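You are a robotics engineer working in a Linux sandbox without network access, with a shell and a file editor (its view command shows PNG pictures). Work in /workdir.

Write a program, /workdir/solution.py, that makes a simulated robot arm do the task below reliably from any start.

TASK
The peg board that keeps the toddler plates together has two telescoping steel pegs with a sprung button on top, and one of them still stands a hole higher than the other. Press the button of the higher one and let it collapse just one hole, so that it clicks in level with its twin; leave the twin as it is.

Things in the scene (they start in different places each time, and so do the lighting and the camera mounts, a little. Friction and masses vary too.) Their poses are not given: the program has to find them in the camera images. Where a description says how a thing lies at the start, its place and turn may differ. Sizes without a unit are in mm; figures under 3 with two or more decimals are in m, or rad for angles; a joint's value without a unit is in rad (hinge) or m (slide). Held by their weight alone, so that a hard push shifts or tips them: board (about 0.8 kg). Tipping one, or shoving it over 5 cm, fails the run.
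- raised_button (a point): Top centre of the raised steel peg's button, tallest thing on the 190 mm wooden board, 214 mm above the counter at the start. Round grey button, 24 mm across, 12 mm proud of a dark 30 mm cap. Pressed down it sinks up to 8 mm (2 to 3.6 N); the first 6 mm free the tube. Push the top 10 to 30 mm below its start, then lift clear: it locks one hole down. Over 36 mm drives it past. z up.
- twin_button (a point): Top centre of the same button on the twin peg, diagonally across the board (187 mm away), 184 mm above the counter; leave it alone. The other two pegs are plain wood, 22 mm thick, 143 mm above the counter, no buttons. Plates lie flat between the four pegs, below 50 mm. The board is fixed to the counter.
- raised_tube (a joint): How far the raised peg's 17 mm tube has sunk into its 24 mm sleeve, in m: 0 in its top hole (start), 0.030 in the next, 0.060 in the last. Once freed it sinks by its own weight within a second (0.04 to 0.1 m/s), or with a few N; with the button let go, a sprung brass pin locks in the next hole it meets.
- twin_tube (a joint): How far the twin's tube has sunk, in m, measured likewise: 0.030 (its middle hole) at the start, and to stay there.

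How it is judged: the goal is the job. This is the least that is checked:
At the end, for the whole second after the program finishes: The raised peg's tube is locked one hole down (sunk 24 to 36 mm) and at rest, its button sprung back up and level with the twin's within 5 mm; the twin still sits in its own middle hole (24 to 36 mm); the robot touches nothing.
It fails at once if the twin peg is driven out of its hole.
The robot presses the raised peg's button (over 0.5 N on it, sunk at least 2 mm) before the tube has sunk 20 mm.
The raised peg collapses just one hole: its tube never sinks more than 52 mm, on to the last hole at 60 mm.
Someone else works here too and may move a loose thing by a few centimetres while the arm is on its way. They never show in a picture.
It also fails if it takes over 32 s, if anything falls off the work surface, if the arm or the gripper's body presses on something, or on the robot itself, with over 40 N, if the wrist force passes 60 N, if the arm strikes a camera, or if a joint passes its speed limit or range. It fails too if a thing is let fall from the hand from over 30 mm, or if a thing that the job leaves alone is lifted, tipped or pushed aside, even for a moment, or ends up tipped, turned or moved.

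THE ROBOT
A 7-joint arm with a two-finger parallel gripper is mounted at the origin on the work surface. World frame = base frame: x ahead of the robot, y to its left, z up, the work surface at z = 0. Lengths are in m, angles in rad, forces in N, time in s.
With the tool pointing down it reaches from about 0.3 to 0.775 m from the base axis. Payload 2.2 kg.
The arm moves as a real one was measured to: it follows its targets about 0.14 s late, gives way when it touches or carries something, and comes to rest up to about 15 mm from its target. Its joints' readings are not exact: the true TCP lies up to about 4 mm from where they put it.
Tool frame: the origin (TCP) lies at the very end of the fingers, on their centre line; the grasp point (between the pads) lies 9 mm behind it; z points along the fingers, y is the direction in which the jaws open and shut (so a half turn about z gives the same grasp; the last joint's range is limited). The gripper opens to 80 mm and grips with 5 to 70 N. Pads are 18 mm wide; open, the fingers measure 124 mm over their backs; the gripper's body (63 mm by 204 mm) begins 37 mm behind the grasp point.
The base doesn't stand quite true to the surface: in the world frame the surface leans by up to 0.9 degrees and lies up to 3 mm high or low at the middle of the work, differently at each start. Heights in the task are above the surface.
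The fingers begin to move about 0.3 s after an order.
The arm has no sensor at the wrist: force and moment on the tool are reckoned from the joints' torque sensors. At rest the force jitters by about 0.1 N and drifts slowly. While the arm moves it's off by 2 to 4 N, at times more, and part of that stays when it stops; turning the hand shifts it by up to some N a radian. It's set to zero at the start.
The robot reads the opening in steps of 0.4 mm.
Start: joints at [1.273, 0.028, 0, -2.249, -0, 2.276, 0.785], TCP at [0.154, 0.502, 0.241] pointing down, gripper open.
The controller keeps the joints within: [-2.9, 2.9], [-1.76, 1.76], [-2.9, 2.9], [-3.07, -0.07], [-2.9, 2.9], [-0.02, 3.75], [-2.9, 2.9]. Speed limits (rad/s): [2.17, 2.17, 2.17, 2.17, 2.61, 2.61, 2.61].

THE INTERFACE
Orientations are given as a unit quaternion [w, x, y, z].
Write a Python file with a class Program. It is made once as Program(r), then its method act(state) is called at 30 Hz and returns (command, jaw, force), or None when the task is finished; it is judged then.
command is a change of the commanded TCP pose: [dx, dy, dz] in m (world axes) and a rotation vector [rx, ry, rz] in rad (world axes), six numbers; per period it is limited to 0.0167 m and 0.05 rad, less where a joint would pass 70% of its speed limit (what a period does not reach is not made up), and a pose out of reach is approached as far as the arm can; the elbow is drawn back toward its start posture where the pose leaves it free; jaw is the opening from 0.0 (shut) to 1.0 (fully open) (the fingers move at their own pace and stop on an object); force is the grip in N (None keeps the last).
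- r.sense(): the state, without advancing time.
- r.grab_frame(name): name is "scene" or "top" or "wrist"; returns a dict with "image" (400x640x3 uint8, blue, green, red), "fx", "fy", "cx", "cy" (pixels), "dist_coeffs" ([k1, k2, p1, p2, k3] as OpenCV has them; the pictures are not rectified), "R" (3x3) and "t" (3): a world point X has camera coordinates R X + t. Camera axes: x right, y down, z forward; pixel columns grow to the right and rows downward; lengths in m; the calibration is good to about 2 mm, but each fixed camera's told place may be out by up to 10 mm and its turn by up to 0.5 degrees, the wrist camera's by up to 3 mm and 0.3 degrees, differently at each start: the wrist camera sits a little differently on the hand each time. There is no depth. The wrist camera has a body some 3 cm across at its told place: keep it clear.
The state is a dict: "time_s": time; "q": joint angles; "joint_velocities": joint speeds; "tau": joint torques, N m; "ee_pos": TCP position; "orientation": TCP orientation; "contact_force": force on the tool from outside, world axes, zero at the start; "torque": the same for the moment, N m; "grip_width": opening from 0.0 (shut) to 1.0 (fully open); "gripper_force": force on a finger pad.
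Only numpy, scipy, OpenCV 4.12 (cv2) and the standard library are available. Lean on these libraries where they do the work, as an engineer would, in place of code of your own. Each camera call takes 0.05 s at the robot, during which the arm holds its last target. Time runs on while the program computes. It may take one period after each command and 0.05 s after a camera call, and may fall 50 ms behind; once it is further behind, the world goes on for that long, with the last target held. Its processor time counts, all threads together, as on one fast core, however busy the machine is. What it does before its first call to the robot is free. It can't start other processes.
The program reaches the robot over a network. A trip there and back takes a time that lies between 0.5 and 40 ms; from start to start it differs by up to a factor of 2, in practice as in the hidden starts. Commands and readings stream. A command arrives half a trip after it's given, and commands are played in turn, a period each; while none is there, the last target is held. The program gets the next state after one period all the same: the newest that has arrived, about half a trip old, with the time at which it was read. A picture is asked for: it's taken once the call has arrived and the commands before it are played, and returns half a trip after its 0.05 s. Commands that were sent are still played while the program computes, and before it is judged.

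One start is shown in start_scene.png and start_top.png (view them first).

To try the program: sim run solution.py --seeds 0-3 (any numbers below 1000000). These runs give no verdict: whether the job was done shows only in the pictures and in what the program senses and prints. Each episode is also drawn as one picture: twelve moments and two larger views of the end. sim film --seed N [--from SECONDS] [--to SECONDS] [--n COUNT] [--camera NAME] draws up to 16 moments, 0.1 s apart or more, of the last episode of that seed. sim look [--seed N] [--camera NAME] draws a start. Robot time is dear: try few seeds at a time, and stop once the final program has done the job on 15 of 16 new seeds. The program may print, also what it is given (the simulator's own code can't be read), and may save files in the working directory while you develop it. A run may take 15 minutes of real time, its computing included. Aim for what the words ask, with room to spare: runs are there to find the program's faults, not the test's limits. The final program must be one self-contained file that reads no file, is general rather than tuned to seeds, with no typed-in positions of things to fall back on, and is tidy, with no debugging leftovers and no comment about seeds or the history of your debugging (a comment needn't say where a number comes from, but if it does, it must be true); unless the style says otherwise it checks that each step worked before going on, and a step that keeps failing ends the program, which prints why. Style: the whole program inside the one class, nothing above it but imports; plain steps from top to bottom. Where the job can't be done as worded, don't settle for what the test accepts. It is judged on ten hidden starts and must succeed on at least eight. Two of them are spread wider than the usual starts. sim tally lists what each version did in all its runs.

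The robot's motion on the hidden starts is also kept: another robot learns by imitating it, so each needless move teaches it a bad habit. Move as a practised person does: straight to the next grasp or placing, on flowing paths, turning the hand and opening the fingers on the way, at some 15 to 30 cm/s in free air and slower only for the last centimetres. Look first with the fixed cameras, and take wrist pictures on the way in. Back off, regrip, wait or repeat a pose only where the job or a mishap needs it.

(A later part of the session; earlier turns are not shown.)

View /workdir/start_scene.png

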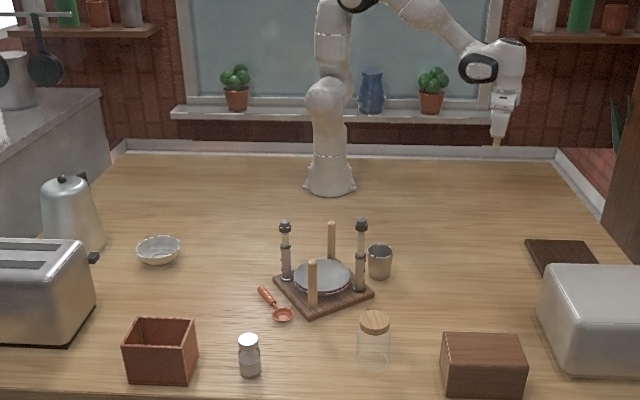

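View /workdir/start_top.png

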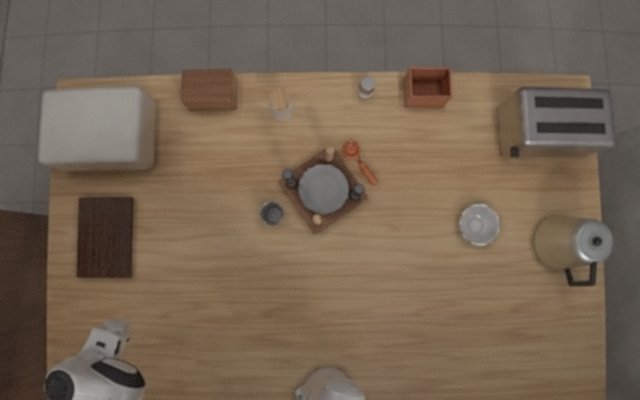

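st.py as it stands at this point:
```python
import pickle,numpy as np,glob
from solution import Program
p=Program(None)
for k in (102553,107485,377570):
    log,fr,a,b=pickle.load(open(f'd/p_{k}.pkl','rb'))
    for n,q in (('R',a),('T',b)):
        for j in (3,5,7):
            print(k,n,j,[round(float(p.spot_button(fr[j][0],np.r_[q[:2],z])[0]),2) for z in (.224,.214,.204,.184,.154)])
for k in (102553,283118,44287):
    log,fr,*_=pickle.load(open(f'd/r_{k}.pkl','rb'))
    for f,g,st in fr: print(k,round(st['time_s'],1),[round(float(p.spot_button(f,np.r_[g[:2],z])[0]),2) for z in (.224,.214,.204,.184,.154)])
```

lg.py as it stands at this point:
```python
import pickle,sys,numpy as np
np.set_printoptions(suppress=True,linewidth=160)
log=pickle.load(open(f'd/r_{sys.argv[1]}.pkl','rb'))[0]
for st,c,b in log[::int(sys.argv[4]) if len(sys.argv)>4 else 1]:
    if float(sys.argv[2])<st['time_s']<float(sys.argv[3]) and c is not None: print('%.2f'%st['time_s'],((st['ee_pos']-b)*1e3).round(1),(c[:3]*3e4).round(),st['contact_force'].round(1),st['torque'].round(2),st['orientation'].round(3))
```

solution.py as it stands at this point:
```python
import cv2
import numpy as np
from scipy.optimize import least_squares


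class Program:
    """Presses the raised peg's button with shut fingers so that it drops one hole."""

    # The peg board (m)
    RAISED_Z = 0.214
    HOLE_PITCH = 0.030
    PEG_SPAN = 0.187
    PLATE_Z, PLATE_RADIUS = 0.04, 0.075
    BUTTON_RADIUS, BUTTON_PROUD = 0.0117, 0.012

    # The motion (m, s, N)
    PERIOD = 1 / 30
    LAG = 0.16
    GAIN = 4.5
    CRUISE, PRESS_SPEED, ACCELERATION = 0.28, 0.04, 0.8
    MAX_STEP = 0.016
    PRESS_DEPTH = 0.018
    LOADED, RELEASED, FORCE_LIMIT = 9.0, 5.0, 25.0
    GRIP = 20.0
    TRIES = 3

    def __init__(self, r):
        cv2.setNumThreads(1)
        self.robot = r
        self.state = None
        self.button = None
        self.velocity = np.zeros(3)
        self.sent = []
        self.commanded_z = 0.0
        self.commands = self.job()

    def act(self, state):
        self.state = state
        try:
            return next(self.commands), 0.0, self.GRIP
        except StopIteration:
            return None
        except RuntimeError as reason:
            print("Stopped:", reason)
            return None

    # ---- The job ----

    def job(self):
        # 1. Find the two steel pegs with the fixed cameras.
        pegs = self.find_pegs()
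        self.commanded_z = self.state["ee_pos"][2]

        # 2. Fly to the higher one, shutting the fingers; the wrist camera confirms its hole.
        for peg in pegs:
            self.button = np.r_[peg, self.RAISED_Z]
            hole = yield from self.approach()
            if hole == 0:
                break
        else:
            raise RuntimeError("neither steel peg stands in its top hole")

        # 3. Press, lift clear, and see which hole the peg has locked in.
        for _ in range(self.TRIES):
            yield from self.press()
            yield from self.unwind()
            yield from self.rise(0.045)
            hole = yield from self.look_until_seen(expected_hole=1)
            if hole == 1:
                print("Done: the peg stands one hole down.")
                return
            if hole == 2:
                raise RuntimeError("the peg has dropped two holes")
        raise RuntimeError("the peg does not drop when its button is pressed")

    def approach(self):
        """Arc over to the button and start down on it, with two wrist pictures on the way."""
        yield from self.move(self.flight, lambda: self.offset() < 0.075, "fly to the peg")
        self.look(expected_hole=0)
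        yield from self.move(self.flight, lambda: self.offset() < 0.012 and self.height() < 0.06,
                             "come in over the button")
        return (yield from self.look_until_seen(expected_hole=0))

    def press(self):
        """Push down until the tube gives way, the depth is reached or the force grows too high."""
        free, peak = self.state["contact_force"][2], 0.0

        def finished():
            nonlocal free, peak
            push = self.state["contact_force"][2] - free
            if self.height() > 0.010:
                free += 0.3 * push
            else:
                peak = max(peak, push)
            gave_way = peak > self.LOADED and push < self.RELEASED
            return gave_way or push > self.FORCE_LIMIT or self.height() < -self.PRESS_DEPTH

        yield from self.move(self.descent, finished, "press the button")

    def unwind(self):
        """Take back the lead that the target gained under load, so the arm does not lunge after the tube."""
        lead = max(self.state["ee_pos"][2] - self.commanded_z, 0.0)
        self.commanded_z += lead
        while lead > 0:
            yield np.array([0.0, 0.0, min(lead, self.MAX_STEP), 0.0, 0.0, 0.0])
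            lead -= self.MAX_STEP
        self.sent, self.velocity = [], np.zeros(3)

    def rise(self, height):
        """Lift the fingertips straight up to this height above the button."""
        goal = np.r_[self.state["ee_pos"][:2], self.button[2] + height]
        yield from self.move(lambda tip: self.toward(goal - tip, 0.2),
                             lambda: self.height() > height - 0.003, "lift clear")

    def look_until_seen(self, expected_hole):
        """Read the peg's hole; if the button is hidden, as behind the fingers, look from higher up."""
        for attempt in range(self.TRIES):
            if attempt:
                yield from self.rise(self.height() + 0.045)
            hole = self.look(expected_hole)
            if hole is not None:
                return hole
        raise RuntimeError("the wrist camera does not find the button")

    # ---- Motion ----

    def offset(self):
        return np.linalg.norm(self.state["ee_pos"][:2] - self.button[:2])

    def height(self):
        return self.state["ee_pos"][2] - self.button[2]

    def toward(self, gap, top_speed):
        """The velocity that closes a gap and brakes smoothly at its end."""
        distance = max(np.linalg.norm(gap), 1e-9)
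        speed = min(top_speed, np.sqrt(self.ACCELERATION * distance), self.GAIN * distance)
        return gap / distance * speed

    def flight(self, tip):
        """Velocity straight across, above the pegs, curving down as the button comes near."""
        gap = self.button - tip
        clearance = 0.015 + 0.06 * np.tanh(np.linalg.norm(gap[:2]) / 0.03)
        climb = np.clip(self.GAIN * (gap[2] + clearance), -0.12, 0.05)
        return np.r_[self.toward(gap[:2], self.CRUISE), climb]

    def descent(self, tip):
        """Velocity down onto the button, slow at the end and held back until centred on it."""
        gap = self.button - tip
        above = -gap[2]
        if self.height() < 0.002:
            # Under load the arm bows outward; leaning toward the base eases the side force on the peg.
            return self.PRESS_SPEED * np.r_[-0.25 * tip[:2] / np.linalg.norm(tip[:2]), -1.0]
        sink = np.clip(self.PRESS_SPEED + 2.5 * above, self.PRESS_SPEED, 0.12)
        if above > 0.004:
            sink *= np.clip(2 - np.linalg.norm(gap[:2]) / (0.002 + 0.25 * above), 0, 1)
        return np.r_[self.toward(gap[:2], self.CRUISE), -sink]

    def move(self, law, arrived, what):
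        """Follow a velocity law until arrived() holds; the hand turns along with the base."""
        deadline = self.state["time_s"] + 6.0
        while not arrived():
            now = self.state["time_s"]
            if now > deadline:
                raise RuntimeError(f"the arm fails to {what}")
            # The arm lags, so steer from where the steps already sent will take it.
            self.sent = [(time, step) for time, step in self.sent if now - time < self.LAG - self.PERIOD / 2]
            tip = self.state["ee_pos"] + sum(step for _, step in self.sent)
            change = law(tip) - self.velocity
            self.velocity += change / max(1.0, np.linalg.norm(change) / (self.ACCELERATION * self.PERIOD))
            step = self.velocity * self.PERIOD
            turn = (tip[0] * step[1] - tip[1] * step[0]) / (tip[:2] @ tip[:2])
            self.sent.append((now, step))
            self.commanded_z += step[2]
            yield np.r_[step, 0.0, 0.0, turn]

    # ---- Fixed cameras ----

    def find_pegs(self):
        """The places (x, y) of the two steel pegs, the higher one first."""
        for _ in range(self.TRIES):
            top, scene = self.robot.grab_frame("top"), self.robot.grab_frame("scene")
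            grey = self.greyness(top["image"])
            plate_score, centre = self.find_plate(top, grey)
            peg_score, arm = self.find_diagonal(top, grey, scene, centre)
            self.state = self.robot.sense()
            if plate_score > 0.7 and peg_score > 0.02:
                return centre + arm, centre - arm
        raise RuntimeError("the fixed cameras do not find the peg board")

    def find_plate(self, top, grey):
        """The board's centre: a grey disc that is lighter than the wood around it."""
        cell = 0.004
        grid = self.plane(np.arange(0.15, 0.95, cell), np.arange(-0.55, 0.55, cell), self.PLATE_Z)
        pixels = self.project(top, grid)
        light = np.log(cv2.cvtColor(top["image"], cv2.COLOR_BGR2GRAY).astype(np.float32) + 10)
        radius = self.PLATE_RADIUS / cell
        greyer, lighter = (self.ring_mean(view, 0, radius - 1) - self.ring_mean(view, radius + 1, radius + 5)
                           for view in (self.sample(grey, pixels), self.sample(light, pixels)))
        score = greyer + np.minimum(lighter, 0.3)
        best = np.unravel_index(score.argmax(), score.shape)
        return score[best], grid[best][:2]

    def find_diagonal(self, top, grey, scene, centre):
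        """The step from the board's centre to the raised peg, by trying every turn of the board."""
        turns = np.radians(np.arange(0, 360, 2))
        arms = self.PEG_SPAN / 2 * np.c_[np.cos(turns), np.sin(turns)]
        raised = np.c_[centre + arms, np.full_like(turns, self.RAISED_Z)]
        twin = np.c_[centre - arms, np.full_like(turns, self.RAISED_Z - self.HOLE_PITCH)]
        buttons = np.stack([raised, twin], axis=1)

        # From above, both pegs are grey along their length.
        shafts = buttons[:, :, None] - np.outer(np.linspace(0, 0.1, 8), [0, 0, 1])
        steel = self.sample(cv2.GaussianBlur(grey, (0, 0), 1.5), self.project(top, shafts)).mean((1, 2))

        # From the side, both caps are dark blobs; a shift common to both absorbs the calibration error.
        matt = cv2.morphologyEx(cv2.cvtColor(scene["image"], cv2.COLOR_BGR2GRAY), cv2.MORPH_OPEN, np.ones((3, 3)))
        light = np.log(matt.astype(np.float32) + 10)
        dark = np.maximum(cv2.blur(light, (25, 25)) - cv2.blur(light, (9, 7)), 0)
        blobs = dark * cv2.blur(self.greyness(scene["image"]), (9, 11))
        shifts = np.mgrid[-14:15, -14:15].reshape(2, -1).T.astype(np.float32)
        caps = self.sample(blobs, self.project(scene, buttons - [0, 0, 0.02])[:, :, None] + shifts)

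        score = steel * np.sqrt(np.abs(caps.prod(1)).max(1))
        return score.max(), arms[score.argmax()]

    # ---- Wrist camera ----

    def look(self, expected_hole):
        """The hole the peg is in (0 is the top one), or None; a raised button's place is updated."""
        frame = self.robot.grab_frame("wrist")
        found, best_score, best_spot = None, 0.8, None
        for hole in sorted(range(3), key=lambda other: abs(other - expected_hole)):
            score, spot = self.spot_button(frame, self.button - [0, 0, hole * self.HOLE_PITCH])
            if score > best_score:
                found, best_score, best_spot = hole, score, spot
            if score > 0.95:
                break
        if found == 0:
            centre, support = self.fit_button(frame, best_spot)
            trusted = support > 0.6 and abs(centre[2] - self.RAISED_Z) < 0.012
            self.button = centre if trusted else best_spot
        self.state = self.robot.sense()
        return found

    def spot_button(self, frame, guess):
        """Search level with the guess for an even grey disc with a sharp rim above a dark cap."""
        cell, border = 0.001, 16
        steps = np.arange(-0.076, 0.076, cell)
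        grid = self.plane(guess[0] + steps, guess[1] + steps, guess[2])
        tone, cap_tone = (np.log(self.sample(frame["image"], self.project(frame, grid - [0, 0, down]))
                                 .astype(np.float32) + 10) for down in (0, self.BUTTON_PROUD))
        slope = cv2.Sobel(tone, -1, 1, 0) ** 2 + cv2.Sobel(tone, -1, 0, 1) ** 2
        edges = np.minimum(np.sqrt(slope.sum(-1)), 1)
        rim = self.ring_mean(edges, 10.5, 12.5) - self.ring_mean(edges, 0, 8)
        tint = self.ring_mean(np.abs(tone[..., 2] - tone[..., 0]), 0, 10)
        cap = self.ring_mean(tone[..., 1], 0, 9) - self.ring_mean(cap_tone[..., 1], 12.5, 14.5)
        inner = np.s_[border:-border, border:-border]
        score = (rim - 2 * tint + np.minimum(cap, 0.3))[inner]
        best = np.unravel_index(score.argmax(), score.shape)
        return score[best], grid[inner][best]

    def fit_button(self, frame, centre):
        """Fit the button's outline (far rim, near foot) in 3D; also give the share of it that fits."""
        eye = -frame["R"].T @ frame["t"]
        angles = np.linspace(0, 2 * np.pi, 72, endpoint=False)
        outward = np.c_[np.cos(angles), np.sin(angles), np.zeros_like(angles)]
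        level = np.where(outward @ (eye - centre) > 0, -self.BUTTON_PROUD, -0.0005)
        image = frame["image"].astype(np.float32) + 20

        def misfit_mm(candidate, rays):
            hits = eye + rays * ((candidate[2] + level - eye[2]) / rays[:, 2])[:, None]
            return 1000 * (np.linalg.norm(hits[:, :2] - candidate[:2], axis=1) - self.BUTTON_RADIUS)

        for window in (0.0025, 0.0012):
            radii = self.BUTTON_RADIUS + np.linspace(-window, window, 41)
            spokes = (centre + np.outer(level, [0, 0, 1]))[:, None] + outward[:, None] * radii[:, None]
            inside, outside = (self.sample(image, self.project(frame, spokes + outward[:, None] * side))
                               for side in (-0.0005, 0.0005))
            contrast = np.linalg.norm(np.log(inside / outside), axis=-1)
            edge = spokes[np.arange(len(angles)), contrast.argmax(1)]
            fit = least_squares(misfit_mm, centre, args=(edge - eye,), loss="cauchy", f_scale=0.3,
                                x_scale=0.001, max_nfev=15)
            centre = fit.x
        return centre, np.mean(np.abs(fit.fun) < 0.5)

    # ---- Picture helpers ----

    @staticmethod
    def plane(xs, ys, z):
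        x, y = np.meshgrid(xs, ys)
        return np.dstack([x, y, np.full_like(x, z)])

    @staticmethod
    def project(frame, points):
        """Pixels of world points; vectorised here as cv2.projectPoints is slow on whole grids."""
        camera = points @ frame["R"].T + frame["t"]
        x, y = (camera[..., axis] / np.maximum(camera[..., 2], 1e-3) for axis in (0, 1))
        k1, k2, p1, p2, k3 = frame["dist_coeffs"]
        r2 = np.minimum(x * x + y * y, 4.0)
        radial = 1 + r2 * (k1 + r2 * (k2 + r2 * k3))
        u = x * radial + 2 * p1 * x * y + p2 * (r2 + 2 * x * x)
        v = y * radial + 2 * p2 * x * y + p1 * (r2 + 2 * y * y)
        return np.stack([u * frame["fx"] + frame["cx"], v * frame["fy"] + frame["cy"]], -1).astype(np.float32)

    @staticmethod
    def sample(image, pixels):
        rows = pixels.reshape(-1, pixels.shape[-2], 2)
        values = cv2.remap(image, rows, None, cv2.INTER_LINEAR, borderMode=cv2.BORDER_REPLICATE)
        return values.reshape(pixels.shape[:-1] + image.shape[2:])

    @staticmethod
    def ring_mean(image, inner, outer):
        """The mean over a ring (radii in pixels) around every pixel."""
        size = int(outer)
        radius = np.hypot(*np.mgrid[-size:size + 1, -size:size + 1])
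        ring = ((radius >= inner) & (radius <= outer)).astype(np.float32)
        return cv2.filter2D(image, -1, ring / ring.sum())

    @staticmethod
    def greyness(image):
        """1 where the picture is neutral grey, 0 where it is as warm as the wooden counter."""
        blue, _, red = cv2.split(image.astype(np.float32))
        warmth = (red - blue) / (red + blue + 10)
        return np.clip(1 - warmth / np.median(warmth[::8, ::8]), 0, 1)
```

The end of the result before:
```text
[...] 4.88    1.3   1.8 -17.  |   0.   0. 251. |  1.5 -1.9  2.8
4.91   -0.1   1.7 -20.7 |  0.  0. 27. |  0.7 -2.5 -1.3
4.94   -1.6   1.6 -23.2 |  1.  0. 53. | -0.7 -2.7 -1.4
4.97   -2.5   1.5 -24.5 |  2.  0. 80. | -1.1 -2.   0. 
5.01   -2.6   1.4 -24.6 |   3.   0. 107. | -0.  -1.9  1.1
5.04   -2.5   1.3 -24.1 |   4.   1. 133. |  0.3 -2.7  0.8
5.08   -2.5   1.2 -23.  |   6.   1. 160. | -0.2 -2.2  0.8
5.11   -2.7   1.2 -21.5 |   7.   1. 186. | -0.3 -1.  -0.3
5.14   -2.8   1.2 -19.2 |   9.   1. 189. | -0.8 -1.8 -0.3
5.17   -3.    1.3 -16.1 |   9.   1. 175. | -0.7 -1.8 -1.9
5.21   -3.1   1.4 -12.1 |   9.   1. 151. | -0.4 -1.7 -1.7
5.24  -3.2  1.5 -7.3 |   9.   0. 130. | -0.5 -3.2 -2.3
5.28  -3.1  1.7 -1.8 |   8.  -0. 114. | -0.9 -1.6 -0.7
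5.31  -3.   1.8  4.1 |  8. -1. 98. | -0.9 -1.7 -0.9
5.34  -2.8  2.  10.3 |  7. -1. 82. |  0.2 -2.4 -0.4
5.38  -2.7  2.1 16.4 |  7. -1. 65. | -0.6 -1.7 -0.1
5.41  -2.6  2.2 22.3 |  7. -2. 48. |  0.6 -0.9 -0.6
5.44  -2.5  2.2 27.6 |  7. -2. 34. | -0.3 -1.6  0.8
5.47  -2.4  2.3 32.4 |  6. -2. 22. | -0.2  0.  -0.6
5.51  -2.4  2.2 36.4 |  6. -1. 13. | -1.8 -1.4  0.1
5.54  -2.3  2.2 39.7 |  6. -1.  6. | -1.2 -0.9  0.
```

```bash
cd /workdir; python3 - <<'E'
s=open('solution.py').read()
s=s.replace("LOADED, RELEASED, FORCE_LIMIT = 9.0, 5.0, 25.0","TOUCHING, LOADED, FORCE_LIMIT = 5.0, 9.0, 25.0")
s=s.replace('''            gave_way = peak > self.LOADED and push < self.RELEASED
            return gave_way or push > self.FORCE_LIMIT or self.height() < -self.PRESS_DEPTH
''','''            gave_way = peak > self.LOADED and push < 0.45 * peak
            deep_enough = self.height() < -self.PRESS_DEPTH and push < self.TOUCHING
            return gave_way or deep_enough or push > self.FORCE_LIMIT
''')
s=s.replace('''        """Push down until the tube gives way, the depth is reached or the force grows too high."""
''','''        """Push until the tube gives way, the depth is reached or the force grows too high.

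        The button resists with some 15 N before the tube is freed, so the release shows as a drop in force.
        """
''')
open('solution.py','w').write(s)
E
bash mkdev.sh
(cat dev.py; cat <<E
Dev=Program
class Program(Dev):
    def find_pegs(s): return super().find_pegs()[::-1]
E
) > x_swap.py
(cat dev.py; cat <<E
Dev=Program
class Program(Dev):
    n=0
    def look(s,expected_hole):
        o=super().look(expected_hole); s.n+=1
        if s.n==1: s.button[:2]+=0.035*s.button[:2]/np.linalg.norm(s.button[:2])
        return o
E
) > x_shift.py
sim run x_swap.py --seeds 5 | grep -v drawn; sim run x_shift.py --seeds 6,9 | grep -v drawn
```

```text
seed 5: ran (6.74 s)
  peaks (forces smoothed over 0.04 s; joint_speed as a share of its limit): {'wrist_N': 13.5, 'joint_speed': 0.31}
  printed:
    fixed 1.18 0.18 [581. 108.]
      t 1.57 h 72 [z214 sc0.61 losdrop 27] [z184 sc1.11 losdrop 26] -> 1
      t 2.12 h 58 [z214 sc0.58 losdrop 20] [z184 sc1.16 losdrop 27] -> 1
      t 2.91 h 48 [z214 sc0.96 losdrop -8] sup 0.76 [579.8 105.2 212.3] -> 0
      t 3.29 h 57 [z212 sc1.14 losdrop 2] sup 0.57 [586.7 107.1 226. ] -> 0
      release t 4.61 h -6.6 lead 22.4 peak [-2.5 -1.3 14.6] touch [ 4.3  1.6 -0.5] slide [-0.1  0.2 -5. ]
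      t 5.34 h 43 [z182 sc1.12 losdrop 30] -> 1
    Done: the peg stands one hole down.
    DEPTH 14.4 d/r_376710.pkl
1 run
seed 6: ran (7.71 s)
  peaks (forces smoothed over 0.04 s; joint_speed as a share of its limit): {'wrist_N': 13.84, 'joint_speed': 0.33}
  printed:
    fixed 1.07 0.09 [648. -78.]
      t 2.90 h 75 [z214 sc1.10 losdrop -7] sup 0.76 [645.3 -77.6 218.2] -> 0
      t 3.48 h 56 [z218 sc0.92 losdrop -53] [z188 sc0.87 losdrop -52] [z158 sc0.83 losdrop -21] sup 0.56 [650.5 -78.9 221.3] -> 0
      release t 5.57 h -12.4 lead 24.5 peak [-2.8  0.7 15.8] touch [-5.4  1.6 -5.6] slide [-0.3  0.1 -5.4]
      t 6.30 h 42 [z188 sc0.99 losdrop 27] -> 1
    Done: the peg stands one hole down.
    DEPTH 22.0 d/r_238461.pkl
seed 9: ran (5.53 s)
  peaks (forces smoothed over 0.04 s; joint_speed as a share of its limit): {'wrist_N': 1.48, 'joint_speed': 0.41}
  printed:
    fixed 1.19 0.12 [430. -83.]
      t 2.50 h 80 [z214 sc1.04 losdrop -20] sup 0.68 [425.3 -90.  212.7] -> 0
      t 3.09 h 58 [z213 sc0.66 losdrop -55] [z183 sc0.83 losdrop -53] [z153 sc0.37 losdrop 327] -> 1
      t 3.77 h 47 [z214 sc0.84 losdrop 3] [z184 sc1.11 losdrop -8] -> 1
      t 4.12 h 53 [z214 sc0.65 losdrop 29] [z184 sc1.07 losdrop 23] -> 1
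    Stopped: neither steel peg stands in its top hole
    DEPTH -24.2 d/r_196625.pkl
2 run
```

```bash
cd /workdir; cp solution.py old.py; python3 - <<'E'
s=open('solution.py').read()
s=s.replace('''        level = np.where(outward @ (eye - centre) > 0, -self.BUTTON_PROUD, -0.0005)
        image = frame["image"].astype(np.float32) + 20
''','''        near = outward @ (eye - centre) > 0
        level = np.where(near, -self.BUTTON_PROUD, -0.0005)
        tone = np.log(frame["image"].astype(np.float32) + 20)
        top_tone = self.sample(tone, self.project(frame, centre + 0.005 * outward)).mean(0)
''')
s=s.replace("for window in (0.0025, 0.0012):","for window in (0.0018, 0.001):")
s=s.replace("self.sample(image, self.project(frame, spokes","self.sample(tone, self.project(frame, spokes")
s=s.replace('''            contrast = np.linalg.norm(np.log(inside / outside), axis=-1)
''','''            # The foot turns dark outward; the rim has the colour of the top on its inside.
            foot = (inside - outside).sum(-1)
            rim = np.linalg.norm(inside - outside, axis=-1) - np.linalg.norm(inside - top_tone, axis=-1)
            contrast = np.where(near[:, None], foot, rim)
''')
open('solution.py','w').write(s)
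E
cat > st.py <<'E'
import pickle,numpy as np,glob
import solution,old
p=solution.Program(None);o=old.Program(None)
for fn in sorted(glob.glob('d/r_*')):
    log,fr,*_=pickle.load(open(fn,'rb')); last=None
    for f,g,st in fr:
        if f is last: continue
        last=f
        sc,sp=max((p.spot_button(f,np.r_[g[:2],z]) for z in (.214,.184)),key=lambda a:a[0])
        a=o.fit_button(f,sp);b=p.fit_button(f,sp)
        print(fn,round(st['time_s'],1),round(float(sc),2),(sp*1e3).round(),'old',(a[0]*1e3).round(1),round(a[1],2),'new',(b[0]*1e3).round(1),round(b[1],2))
E
python3 st.py
```

```text
d/r_102553.pkl 2.7 1.06 [ 466. -136.  214.] old [ 466.  -134.8  214.9] 0.85 new [ 465.8 -135.3  213.3] 0.81
d/r_102553.pkl 3.1 1.06 [ 466. -135.  214.] old [ 466.4 -135.2  215.5] 0.78 new [ 466.1 -135.1  214.6] 0.74
d/r_102553.pkl 5.3 1.08 [ 465. -135.  184.] old [ 473.  -136.9  199.7] 0.68 new [ 466.4 -134.9  185.7] 0.76
d/r_107485.pkl 2.9 1.11 [701. -19. 214.] old [701.2 -17.6 216.7] 0.85 new [701.  -17.9 215.5] 0.75
d/r_107485.pkl 3.3 1.09 [700. -19. 214.] old [701.9 -18.1 217.4] 0.79 new [701.3 -18.2 215.5] 0.82
d/r_107485.pkl 5.6 1.09 [700. -18. 184.] old [702.1 -17.9 187.8] 0.75 new [702.2 -17.9 188. ] 0.76
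d/r_196625.pkl 2.5 1.04 [425. -89. 214.] old [425.3 -90.  212.7] 0.68 new [424.9 -90.4 210.7] 0.65
d/r_196625.pkl 3.1 0.83 [410. -86. 184.] old [425.9 -89.2 211.8] 0.44 new [414.4 -87.1 189.4] 0.47
d/r_196625.pkl 3.8 1.11 [ 578. -198.  184.] old [ 578.4 -197.5  185.4] 0.82 new [ 577.5 -198.   175.9] 0.79
d/r_196625.pkl 4.1 1.07 [ 579. -197.  184.] old [ 585.  -198.1  199.7] 0.75 new [ 576.5 -197.2  178.8] 0.81
d/r_238461.pkl 2.9 1.1 [645. -79. 214.] old [645.3 -77.6 218.2] 0.76 new [645.  -78.1 216.2] 0.67
d/r_238461.pkl 3.5 0.94 [645. -78. 214.] old [643.1 -78.2 211.6] 0.62 new [641.8 -78.2 209.1] 0.67
d/r_238461.pkl 6.3 0.98 [645. -78. 184.] old [651.3 -79.4 200.5] 0.74 new [644.7 -78.  185.1] 0.68
d/r_283118.pkl 2.2 1.08 [467.  17. 214.] old [466.7  17.3 214.4] 0.93 new [466.6  17.2 214.1] 0.82
d/r_283118.pkl 2.7 1.11 [468.  17. 214.] old [467.2  17.  213.9] 0.85 new [467.3  16.9 213.8] 0.81
d/r_283118.pkl 4.8 1.12 [469.  17. 214.] old [465.1  16.9 207.5] 0.69 new [464.6  16.7 206.6] 0.81
d/r_283118.pkl 7.0 1.11 [467.  17. 184.] old [467.1  16.9 185. ] 0.81 new [466.9  16.8 184.2] 0.82
d/r_376710.pkl 1.6 1.11 [422. 206. 184.] old [423.1 213.  198.5] 0.61 new [420.7 202.2 176.5] 0.72
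d/r_376710.pkl 2.1 1.16 [423. 206. 184.] old [427.3 207.7 197.2] 0.6 new [421.2 204.3 179.8] 0.67
d/r_376710.pkl 2.9 0.96 [580. 105. 214.] old [579.8 105.2 212.3] 0.76 new [579.9 104.9 211.9] 0.85
d/r_376710.pkl 3.3 1.13 [581. 105. 214.] old [586.6 107.1 226. ] 0.58 new [580.6 104.9 212.9] 0.65
d/r_376710.pkl 5.3 1.11 [582. 105. 184.] old [586.9 106.6 195.5] 0.54 new [579.4 104.8 179.7] 0.62
d/r_377570.pkl 1.1 1.14 [359. 331. 214.] old [358.3 331.5 215.4] 0.68 new [358.4 329.7 211.7] 0.74
d/r_377570.pkl 1.6 1.01 [358. 331. 214.] old [358.3 332.  213.8] 0.82 new [358.2 331.9 213.3] 0.82
d/r_377570.pkl 3.7 1.01 [357. 332. 184.] old [358.3 332.4 184.9] 0.79 new [358.1 332.3 184.2] 0.81
d/r_44287.pkl 3.1 1.12 [ 605. -181.  214.] old [ 604.1 -181.7  210.9] 0.71 new [ 604.  -181.9  210. ] 0.76
d/r_44287.pkl 3.5 0.96 [ 606. -182.  214.] old [ 604.3 -181.7  209.7] 0.88 new [ 604.  -181.7  208.6] 0.86
d/r_44287.pkl 5.6 0.94 [ 605. -182.  184.] old [ 604.5 -181.2  181.1] 0.75 new [ 603.9 -181.   178.4] 0.71
```

```bash
cd /workdir; python3 - <<'E'
s=open('solution.py').read()
s=s.replace("hole = self.look(expected_hole)\n","hole = self.look(expected_hole, least_score=0.9 - 0.05 * attempt)\n")
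s=s.replace("self.look(expected_hole=0)\n        yield from self.move","self.look(expected_hole=0, least_score=0.9)\n        yield from self.move")
s=s.replace("def look(self, expected_hole):","def look(self, expected_hole, least_score):").replace("None, 0.8, None","None, least_score, None")
open('solution.py','w').write(s)
E
sed -i 's/def look(s,expected_hole)/def look(s,expected_hole,least_score)/; s/super().look(expected_hole)/super().look(expected_hole,least_score)/' mkdev.sh; bash mkdev.sh
(cat dev.py; cat <<E
Dev=Program
class Program(Dev):
    n=0
    def look(s,expected_hole,least_score):
        o=super().look(expected_hole,least_score); s.n+=1
        if s.n==1: s.button[:2]+=0.035*s.button[:2]/np.linalg.norm(s.button[:2])
        return o
E
) > x_shift.py
sim run x_shift.py --seeds 9 | grep -v drawn; sim run dev.py --seeds 100-105 | grep -v -E "drawn|printed"
```

```text
seed 9: ran (9.21 s)
  peaks (forces smoothed over 0.04 s; joint_speed as a share of its limit): {'wrist_N': 9.79, 'joint_speed': 0.31}
  printed:
    fixed 1.19 0.12 [430. -83.]
      t 2.50 h 80 [z214 sc1.04 losdrop -20] sup 0.65 [424.9 -90.4 210.7] -> 0
      t 3.09 h 58 [z211 sc0.61 losdrop -52] [z181 sc0.74 losdrop -53] [z151 sc0.36 losdrop 311] -> None
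      t 4.01 h 96 [z211 sc0.91 losdrop -65] [z181 sc0.71 losdrop -64] [z151 sc0.35 losdrop 148] sup 0.60 [426.4 -89.3 215.5] -> 0
      release t 5.46 h -0.4 lead 11.7 peak [-3.4  0.2 10.6] touch [-2.7  0.7  1.7] slide [ 0.4  0.1 -2. ]
      t 6.22 h 43 [z181 sc0.65 losdrop 6] [z211 sc0.99 losdrop 2] sup 0.67 [421.8 -88.2 203.6] -> 0
      release t 7.08 h 3.7 lead 10.1 peak [-5.1  0.6 10.1] touch [-2.3  0.8  4.2] slide [0. 0. 0.]
      t 7.81 h 42 [z174 sc0.99 losdrop 28] -> 1
    Done: the peg stands one hole down.
    DEPTH 0.7 d/r_196625.pkl
1 run
seed 100: ran (6.71 s)
  peaks (forces smoothed over 0.04 s; joint_speed as a share of its limit): {'wrist_N': 12.73, 'joint_speed': 0.28}
    fixed 1.11 0.21 [ 550. -129.]
      t 2.83 h 74 [z214 sc0.70 losdrop 54] [z184 sc0.75 losdrop 55] [z154 sc0.70 losdrop 68] -> None
      t 3.25 h 59 [z214 sc0.95 losdrop -9] sup 0.58 [ 550.2 -112.7  208.5] -> 0
      release t 4.53 h -8.1 lead 20.1 peak [-3.5  0.  14.3] touch [ 2.7 -1.1 -3.3] slide [-0.1  0.  -4.1]
      t 5.30 h 44 [z184 sc1.00 losdrop 26] -> 1
    Done: the peg stands one hole down.
    DEPTH 13.8 d/r_88440.pkl
seed 101: ran (6.64 s)
  peaks (forces smoothed over 0.04 s; joint_speed as a share of its limit): {'wrist_N': 13.77, 'joint_speed': 0.33}
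    fixed 1.16 0.28 [665.  13.]
      t 2.70 h 75 [z214 sc1.04 losdrop 3] sup 0.74 [660.9  16.4 214.5] -> 0
      t 3.08 h 59 [z214 sc1.02 losdrop -0] sup 0.62 [661.8  16.3 215.2] -> 0
      release t 4.51 h -9.5 lead 23.1 peak [-4.6 -0.7 14.2] touch [ 4.   1.2 -3.8] slide [-0.1  0.1 -4.5]
      t 5.24 h 43 [z185 sc1.03 losdrop 28] -> 1
    Done: the peg stands one hole down.
    DEPTH 18.3 d/r_70846.pkl
seed 102: ran (7.04 s)
  peaks (forces smoothed over 0.04 s; joint_speed as a share of its limit): {'wrist_N': 12.75, 'joint_speed': 0.44}
    fixed 1.13 0.2 [729. -46.]
      t 3.03 h 75 [z214 sc1.14 losdrop -32] sup 0.71 [714.4 -50.5 211.1] -> 0
      t 3.42 h 59 [z211 sc1.04 losdrop 2] sup 0.72 [716.7 -51.2 213.8] -> 0
      release t 4.90 h -10.6 lead 23.1 peak [-1.2  0.2 13.8] touch [ 3.   0.9 -4.3] slide [-0.2  0.1 -4.8]
      t 5.63 h 43 [z184 sc1.02 losdrop 30] -> 1
    Done: the peg stands one hole down.
    DEPTH 20.1 d/r_188800.pkl
seed 103: ran (6.64 s)
  peaks (forces smoothed over 0.04 s; joint_speed as a share of its limit): {'wrist_N': 14.43, 'joint_speed': 0.29}
    fixed 1.14 0.15 [ 473. -112.]
      t 2.67 h 77 [z214 sc1.01 losdrop -36] sup 0.74 [ 470.2 -130.3  207.9] -> 0
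      t 3.18 h 57 [z208 sc0.97 losdrop -0] sup 0.93 [ 470.6 -129.8  209.1] -> 0
      release t 4.47 h -6.0 lead 24.5 peak [-5.1  1.9 14.4] touch [ 1.9  0.2 -1.1] slide [-0.2  0.1 -4.4]
      t 5.24 h 43 [z179 sc0.94 losdrop 30] [z209 sc0.38 losdrop 610] [z149 sc0.62 losdrop 29] -> 1
    Done: the peg stands one hole down.
    DEPTH 12.1 d/r_70464.pkl
seed 104: ran (6.81 s)
  peaks (forces smoothed over 0.04 s; joint_speed as a share of its limit): {'wrist_N': 14.59, 'joint_speed': 0.29}
    fixed 1.16 0.21 [ 486. -131.]
      t 2.73 h 76 [z214 sc1.08 losdrop 5] sup 0.85 [ 492.4 -133.6  212. ] -> 0
      t 3.22 h 57 [z212 sc1.06 losdrop 0] sup 0.72 [ 495.3 -134.3  217.1] -> 0
      release t 4.64 h -12.7 lead 24.5 peak [-4.7  0.8 15. ] touch [ 1.8 -0.8 -7.3] slide [-0.2  0.1 -4.9]
      t 5.41 h 43 [z187 sc0.96 losdrop 28] -> 1
    Done: the peg stands one hole down.
    DEPTH 19.5 d/r_210517.pkl
seed 105: ran (5.97 s)
  peaks (forces smoothed over 0.04 s; joint_speed as a share of its limit): {'wrist_N': 14.96, 'joint_speed': 0.24}
    fixed 1.15 0.11 [579. 201.]
      t 2.03 h 75 [z214 sc1.04 losdrop -39] sup 0.64 [570.  183.8 213.4] -> 0
      t 2.48 h 59 [z213 sc0.92 losdrop -4] [z183 sc0.75 losdrop 42] [z153 sc0.79 losdrop 47] sup 0.69 [568.9 184.3 214.1] -> 0
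      release t 3.84 h -6.1 lead 24.5 peak [-5.7 -0.4 14.9] touch [ 1.1  1.4 -0.4] slide [-0.2  0.  -5.1]
      t 4.58 h 43 [z184 sc0.97 losdrop 28] -> 1
    Done: the peg stands one hole down.
    DEPTH 13.3 d/r_37446.pkl
6 run
```

```bash
cd /workdir; python3 lg.py 196625 4.8 7.4 | awk -F'[][]' '{print $1,$2,"|",$4,"|",$6}'; python3 - <<'E'
import pickle,cv2,numpy as np
from solution import Program as P
rows=[]
for k in (88440,37446,70464,196625):
    log,fr,top,sc,end=pickle.load(open(f'd/r_{k}.pkl','rb')); r=[]; last=None
    for f,g,st in fr:
        if f is last: continue
        last=f; im=f['image'].copy(); cv2.circle(im,tuple(P.project(f,g[None])[0].astype(int)),2,(0,0,255),-1); r.append(im[60:380,130:510])
    r=r[-3:]
    u,v=P.project(sc,g[None]-[0,0,.05])[0]
    r+=[cv2.resize(cv2.getRectSubPix(f['image'],(190,160),(float(u),float(v))),None,fx=2,fy=2,interpolation=cv2.INTER_CUBIC) for f in (sc,end)]
    rows.append(np.hstack(r))
cv2.imwrite('m.png',np.vstack(rows))
E
```

View /workdir/m.png

```text
4.83  -2.7  1.  40.4 |   11.   -4. -102. | -1.9 -1.1 -1.1
4.86  -3.9  1.2 37.4 |  14.  -4. -96. | -1.9 -1.8 -0.8
4.89  -4.9  1.4 34.5 |  17.  -5. -91. | -1.7 -0.9  0.8
4.92  -5.7  1.6 31.7 |  18.  -5. -86. | -2.9 -1.6  0.3
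4.96  -6.3  1.7 28.9 |  19.  -5. -81. | -3.2 -1.3 -0.1
4.99  -6.6  1.6 26.2 |  20.  -5. -76. | -2.9 -1.8 -0.4
5.03  -6.8  1.6 23.4 |  19.  -4. -71. | -3.2 -1.9  0.1
5.06  -6.7  1.6 20.7 |  19.  -4. -66. | -3.4 -1.  -1.4
5.09  -6.4  1.5 18.1 |  17.  -4. -61. | -1.9 -0.8  0.2
5.12  -6.   1.5 15.5 |  16.  -4. -55. | -2.5 -1.7 -1.4
5.16  -5.5  1.4 13.  |  14.  -4. -49. | -3.4 -2.  -1.4
5.19  -4.9  1.2 10.5 |  12.  -3. -47. | -3.5 -1.5 -0.4
5.22  -4.3  1.1  8.2 |  10.  -3. -43. | -2. -1.  0.
5.26  -3.7  0.9  5.9 |   9.  -2. -40. | -2.9 -1.  -0.5
5.29  -3.2  0.8  3.8 |   7.  -2. -40. | -3.4 -1.8  0.1
5.33  -2.7  0.7  1.7 | -10.   2. -40. | -4.7 -1.6  4. 
5.36  -2.6  0.7  0.1 | -10.   2. -40. | -6.2 -1.1  9.9
5.39  -2.5  0.8 -0.4 | -10.   2. -40. | -5.3 -1.3  8.2
5.42  -2.3  0.8 -0.3 | -10.   2. -40. | -4.8 -1.2  5.5
5.46  -2.3  0.8 -0.4 |   0.   0. 351. | -4.2 -1.8  3.7
5.49  -2.3  0.8 -0.6 |  0.  0. 27. | -4.2 -1.7  3. 
5.53  -2.3  0.8 -0.7 |  0.  0. 53. | -4.  -1.9  2.5
5.56  -2.3  0.8 -0.6 |  0.  0. 80. | -4.  -1.9  2. 
5.59  -2.3  0.8 -0.6 |  -0.   0. 107. | -4.4 -1.5  2.2
5.62  -2.3  0.8 -0.5 |  -0.   0. 133. | -4.7 -1.3  1.9
5.66  -2.2  0.8 -0.4 |  -0.   0. 148. | -3.9 -1.6  0.9
5.69  -2.1  0.7  0.  |  -1.   0. 132. | -2.4 -1.8 -1.9
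5.72  -1.8  0.6  0.8 |  -2.   1. 121. | -1.5 -2.3 -2.6
5.76  -1.4  0.4  2.2 |  -4.   2. 112. | -0.8 -1.4 -2.3
5.79  -0.8  0.2  4.2 |  -6.   2. 107. | -2.1 -2.3 -2.5
5.83  -0.2 -0.1  6.7 |  -7.   3. 102. | -3.  -2.1 -3.4
5.86   0.4 -0.3  9.8 | -9.  4. 92. | -4.2 -1.4 -3.3
5.89   0.9 -0.5 13.2 | -11.   4.  81. | -1.7 -2.9 -3. 
5.92   1.4 -0.7 16.9 | -12.   5.  69. | -2.5 -1.4 -2.3
5.96   1.8 -0.8 20.7 | -12.   5.  58. | -3.3 -0.3 -2.5
5.99   2.  -0.8 24.5 | -13.   5.  47. | -2.4 -0.8 -1.4
6.03   2.  -0.8 28.2 | -12.   4.  37. | -1.3 -0.6 -1.3
6.06   1.9 -0.7 31.6 | -12.   4.  29. | -2.5 -1.6 -1.5
6.09   1.7 -0.6 34.7 | -10.   4.  21. | -1.6 -1.2 -0.4
6.12   1.3 -0.5 37.4 | -9.  3. 14. | -1.8 -2.  -0.8
6.16   0.8 -0.3 39.6 | -7.  3.  9. | -1.8 -2.2 -2.2
6.19   0.3 -0.2 41.5 | -6.  2.  5. | -2.1 -1.  -2.5
6.22   1.1 -0.5 50.2 |  -5.   2. -22. | -0.8 -1.9 -2.4
6.31   0.4 -0.3 52.7 |  -4.   2. -48. | -2.4 -3.5 -2.4
6.34   0.3 -0.2 53.2 |  -2.   1. -75. | -2.7 -3.1 -2.8
6.38   0.3 -0.2 53.4 |   -1.    1. -102. | -2.4 -2.9 -2.6
6.41   0.3 -0.1 53.3 |    0.   -0. -120. | -2.2 -2.9 -2.8
6.44   0.1 -0.1 53.1 |    0.   -0. -120. | -1.7 -3.  -2.7
6.47  -0.3  0.1 52.6 |    2.   -1. -120. | -1.3 -2.7 -1.8
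6.51  -0.9  0.3 51.8 |    4.   -1. -120. | -0.8 -1.6 -0.9
6.54  -1.4  0.5 50.5 |    6.   -2. -120. | -1.8 -1.6  0.3
6.58  -2.   0.7 48.8 |    7.   -3. -120. | -2.  -0.8 -0.4
6.61  -2.5  0.9 46.5 |    8.   -3. -116. | -2.  -0.9  0.1
6.64  -2.9  1.  43.7 |    9.   -3. -110. | -1.3 -1.6  0.7
6.67  -3.3  1.2 40.5 |   10.   -4. -102. | -1.9 -1.5 -0.1
6.71  -3.7  1.3 36.9 |  11.  -4. -95. | -3.  -2.  -1.3
6.74  -3.9  1.3 33.1 |  12.  -4. -88. | -3.  -1.7 -0.3
6.78  -4.1  1.3 29.2 |  12.  -4. -80. | -3.5 -1.4  0.2
6.81  -4.1  1.3 25.3 |  12.  -4. -73. | -2.9 -2.6  0.1
6.84  -4.1  1.3 21.5 |  11.  -3. -66. | -2.8 -1.5 -0.5
6.88  -3.9  1.2 17.8 |  10.  -3. -59. | -2.7 -2.4 -0.4
6.91  -3.6  1.1 14.4 |   9.  -3. -53. | -1.7 -2.  -1. 
6.94  -3.3  0.9 11.2 |   8.  -2. -47. | -2.9 -2.8 -0.6
6.97  -2.8  0.8  8.3 |   7.  -2. -42. | -3.1 -1.7 -0.3
7.01  -2.5  0.7  5.7 |   6.  -2. -40. | -8.1  0.1  6.2
7.04  -2.3  0.8  4.2 |   6.  -2. -40. | -8.6 -1.1 10.6
7.08  -2.1  0.8  3.7 |   0.   0. 303. | -3.1 -1.9 -0. 
7.11  -1.7  0.8  3.2 |  0.  0. 27. | -2.5 -2.  -0.1
7.14  -1.7  0.7  2.6 | -0.  0. 53. | -2.7 -2.  -1.3
7.17  -1.8  0.6  2.2 | -0.  0. 80. | -1.9 -2.3 -1.6
7.21  -1.8  0.6  2.2 |   0.   0. 107. | -2.2 -2.2 -1.3
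7.24  -1.7  0.4  2.3 |  -0.   1. 133. | -2.  -1.6 -2.2
7.28  -1.4  0.3  2.6 |  -2.   2. 135. | -2.3 -0.9 -2.6
7.31  -1.   0.1  3.2 |  -3.   3. 120. | -2.6 -1.5 -1.9
7.34  -0.5 -0.1  4.1 |  -5.   3. 110. | -2.1 -2.1 -1.6
7.38   0.  -0.2  5.5 |  -6.   3. 103. | -2.4 -2.9 -2.7
```

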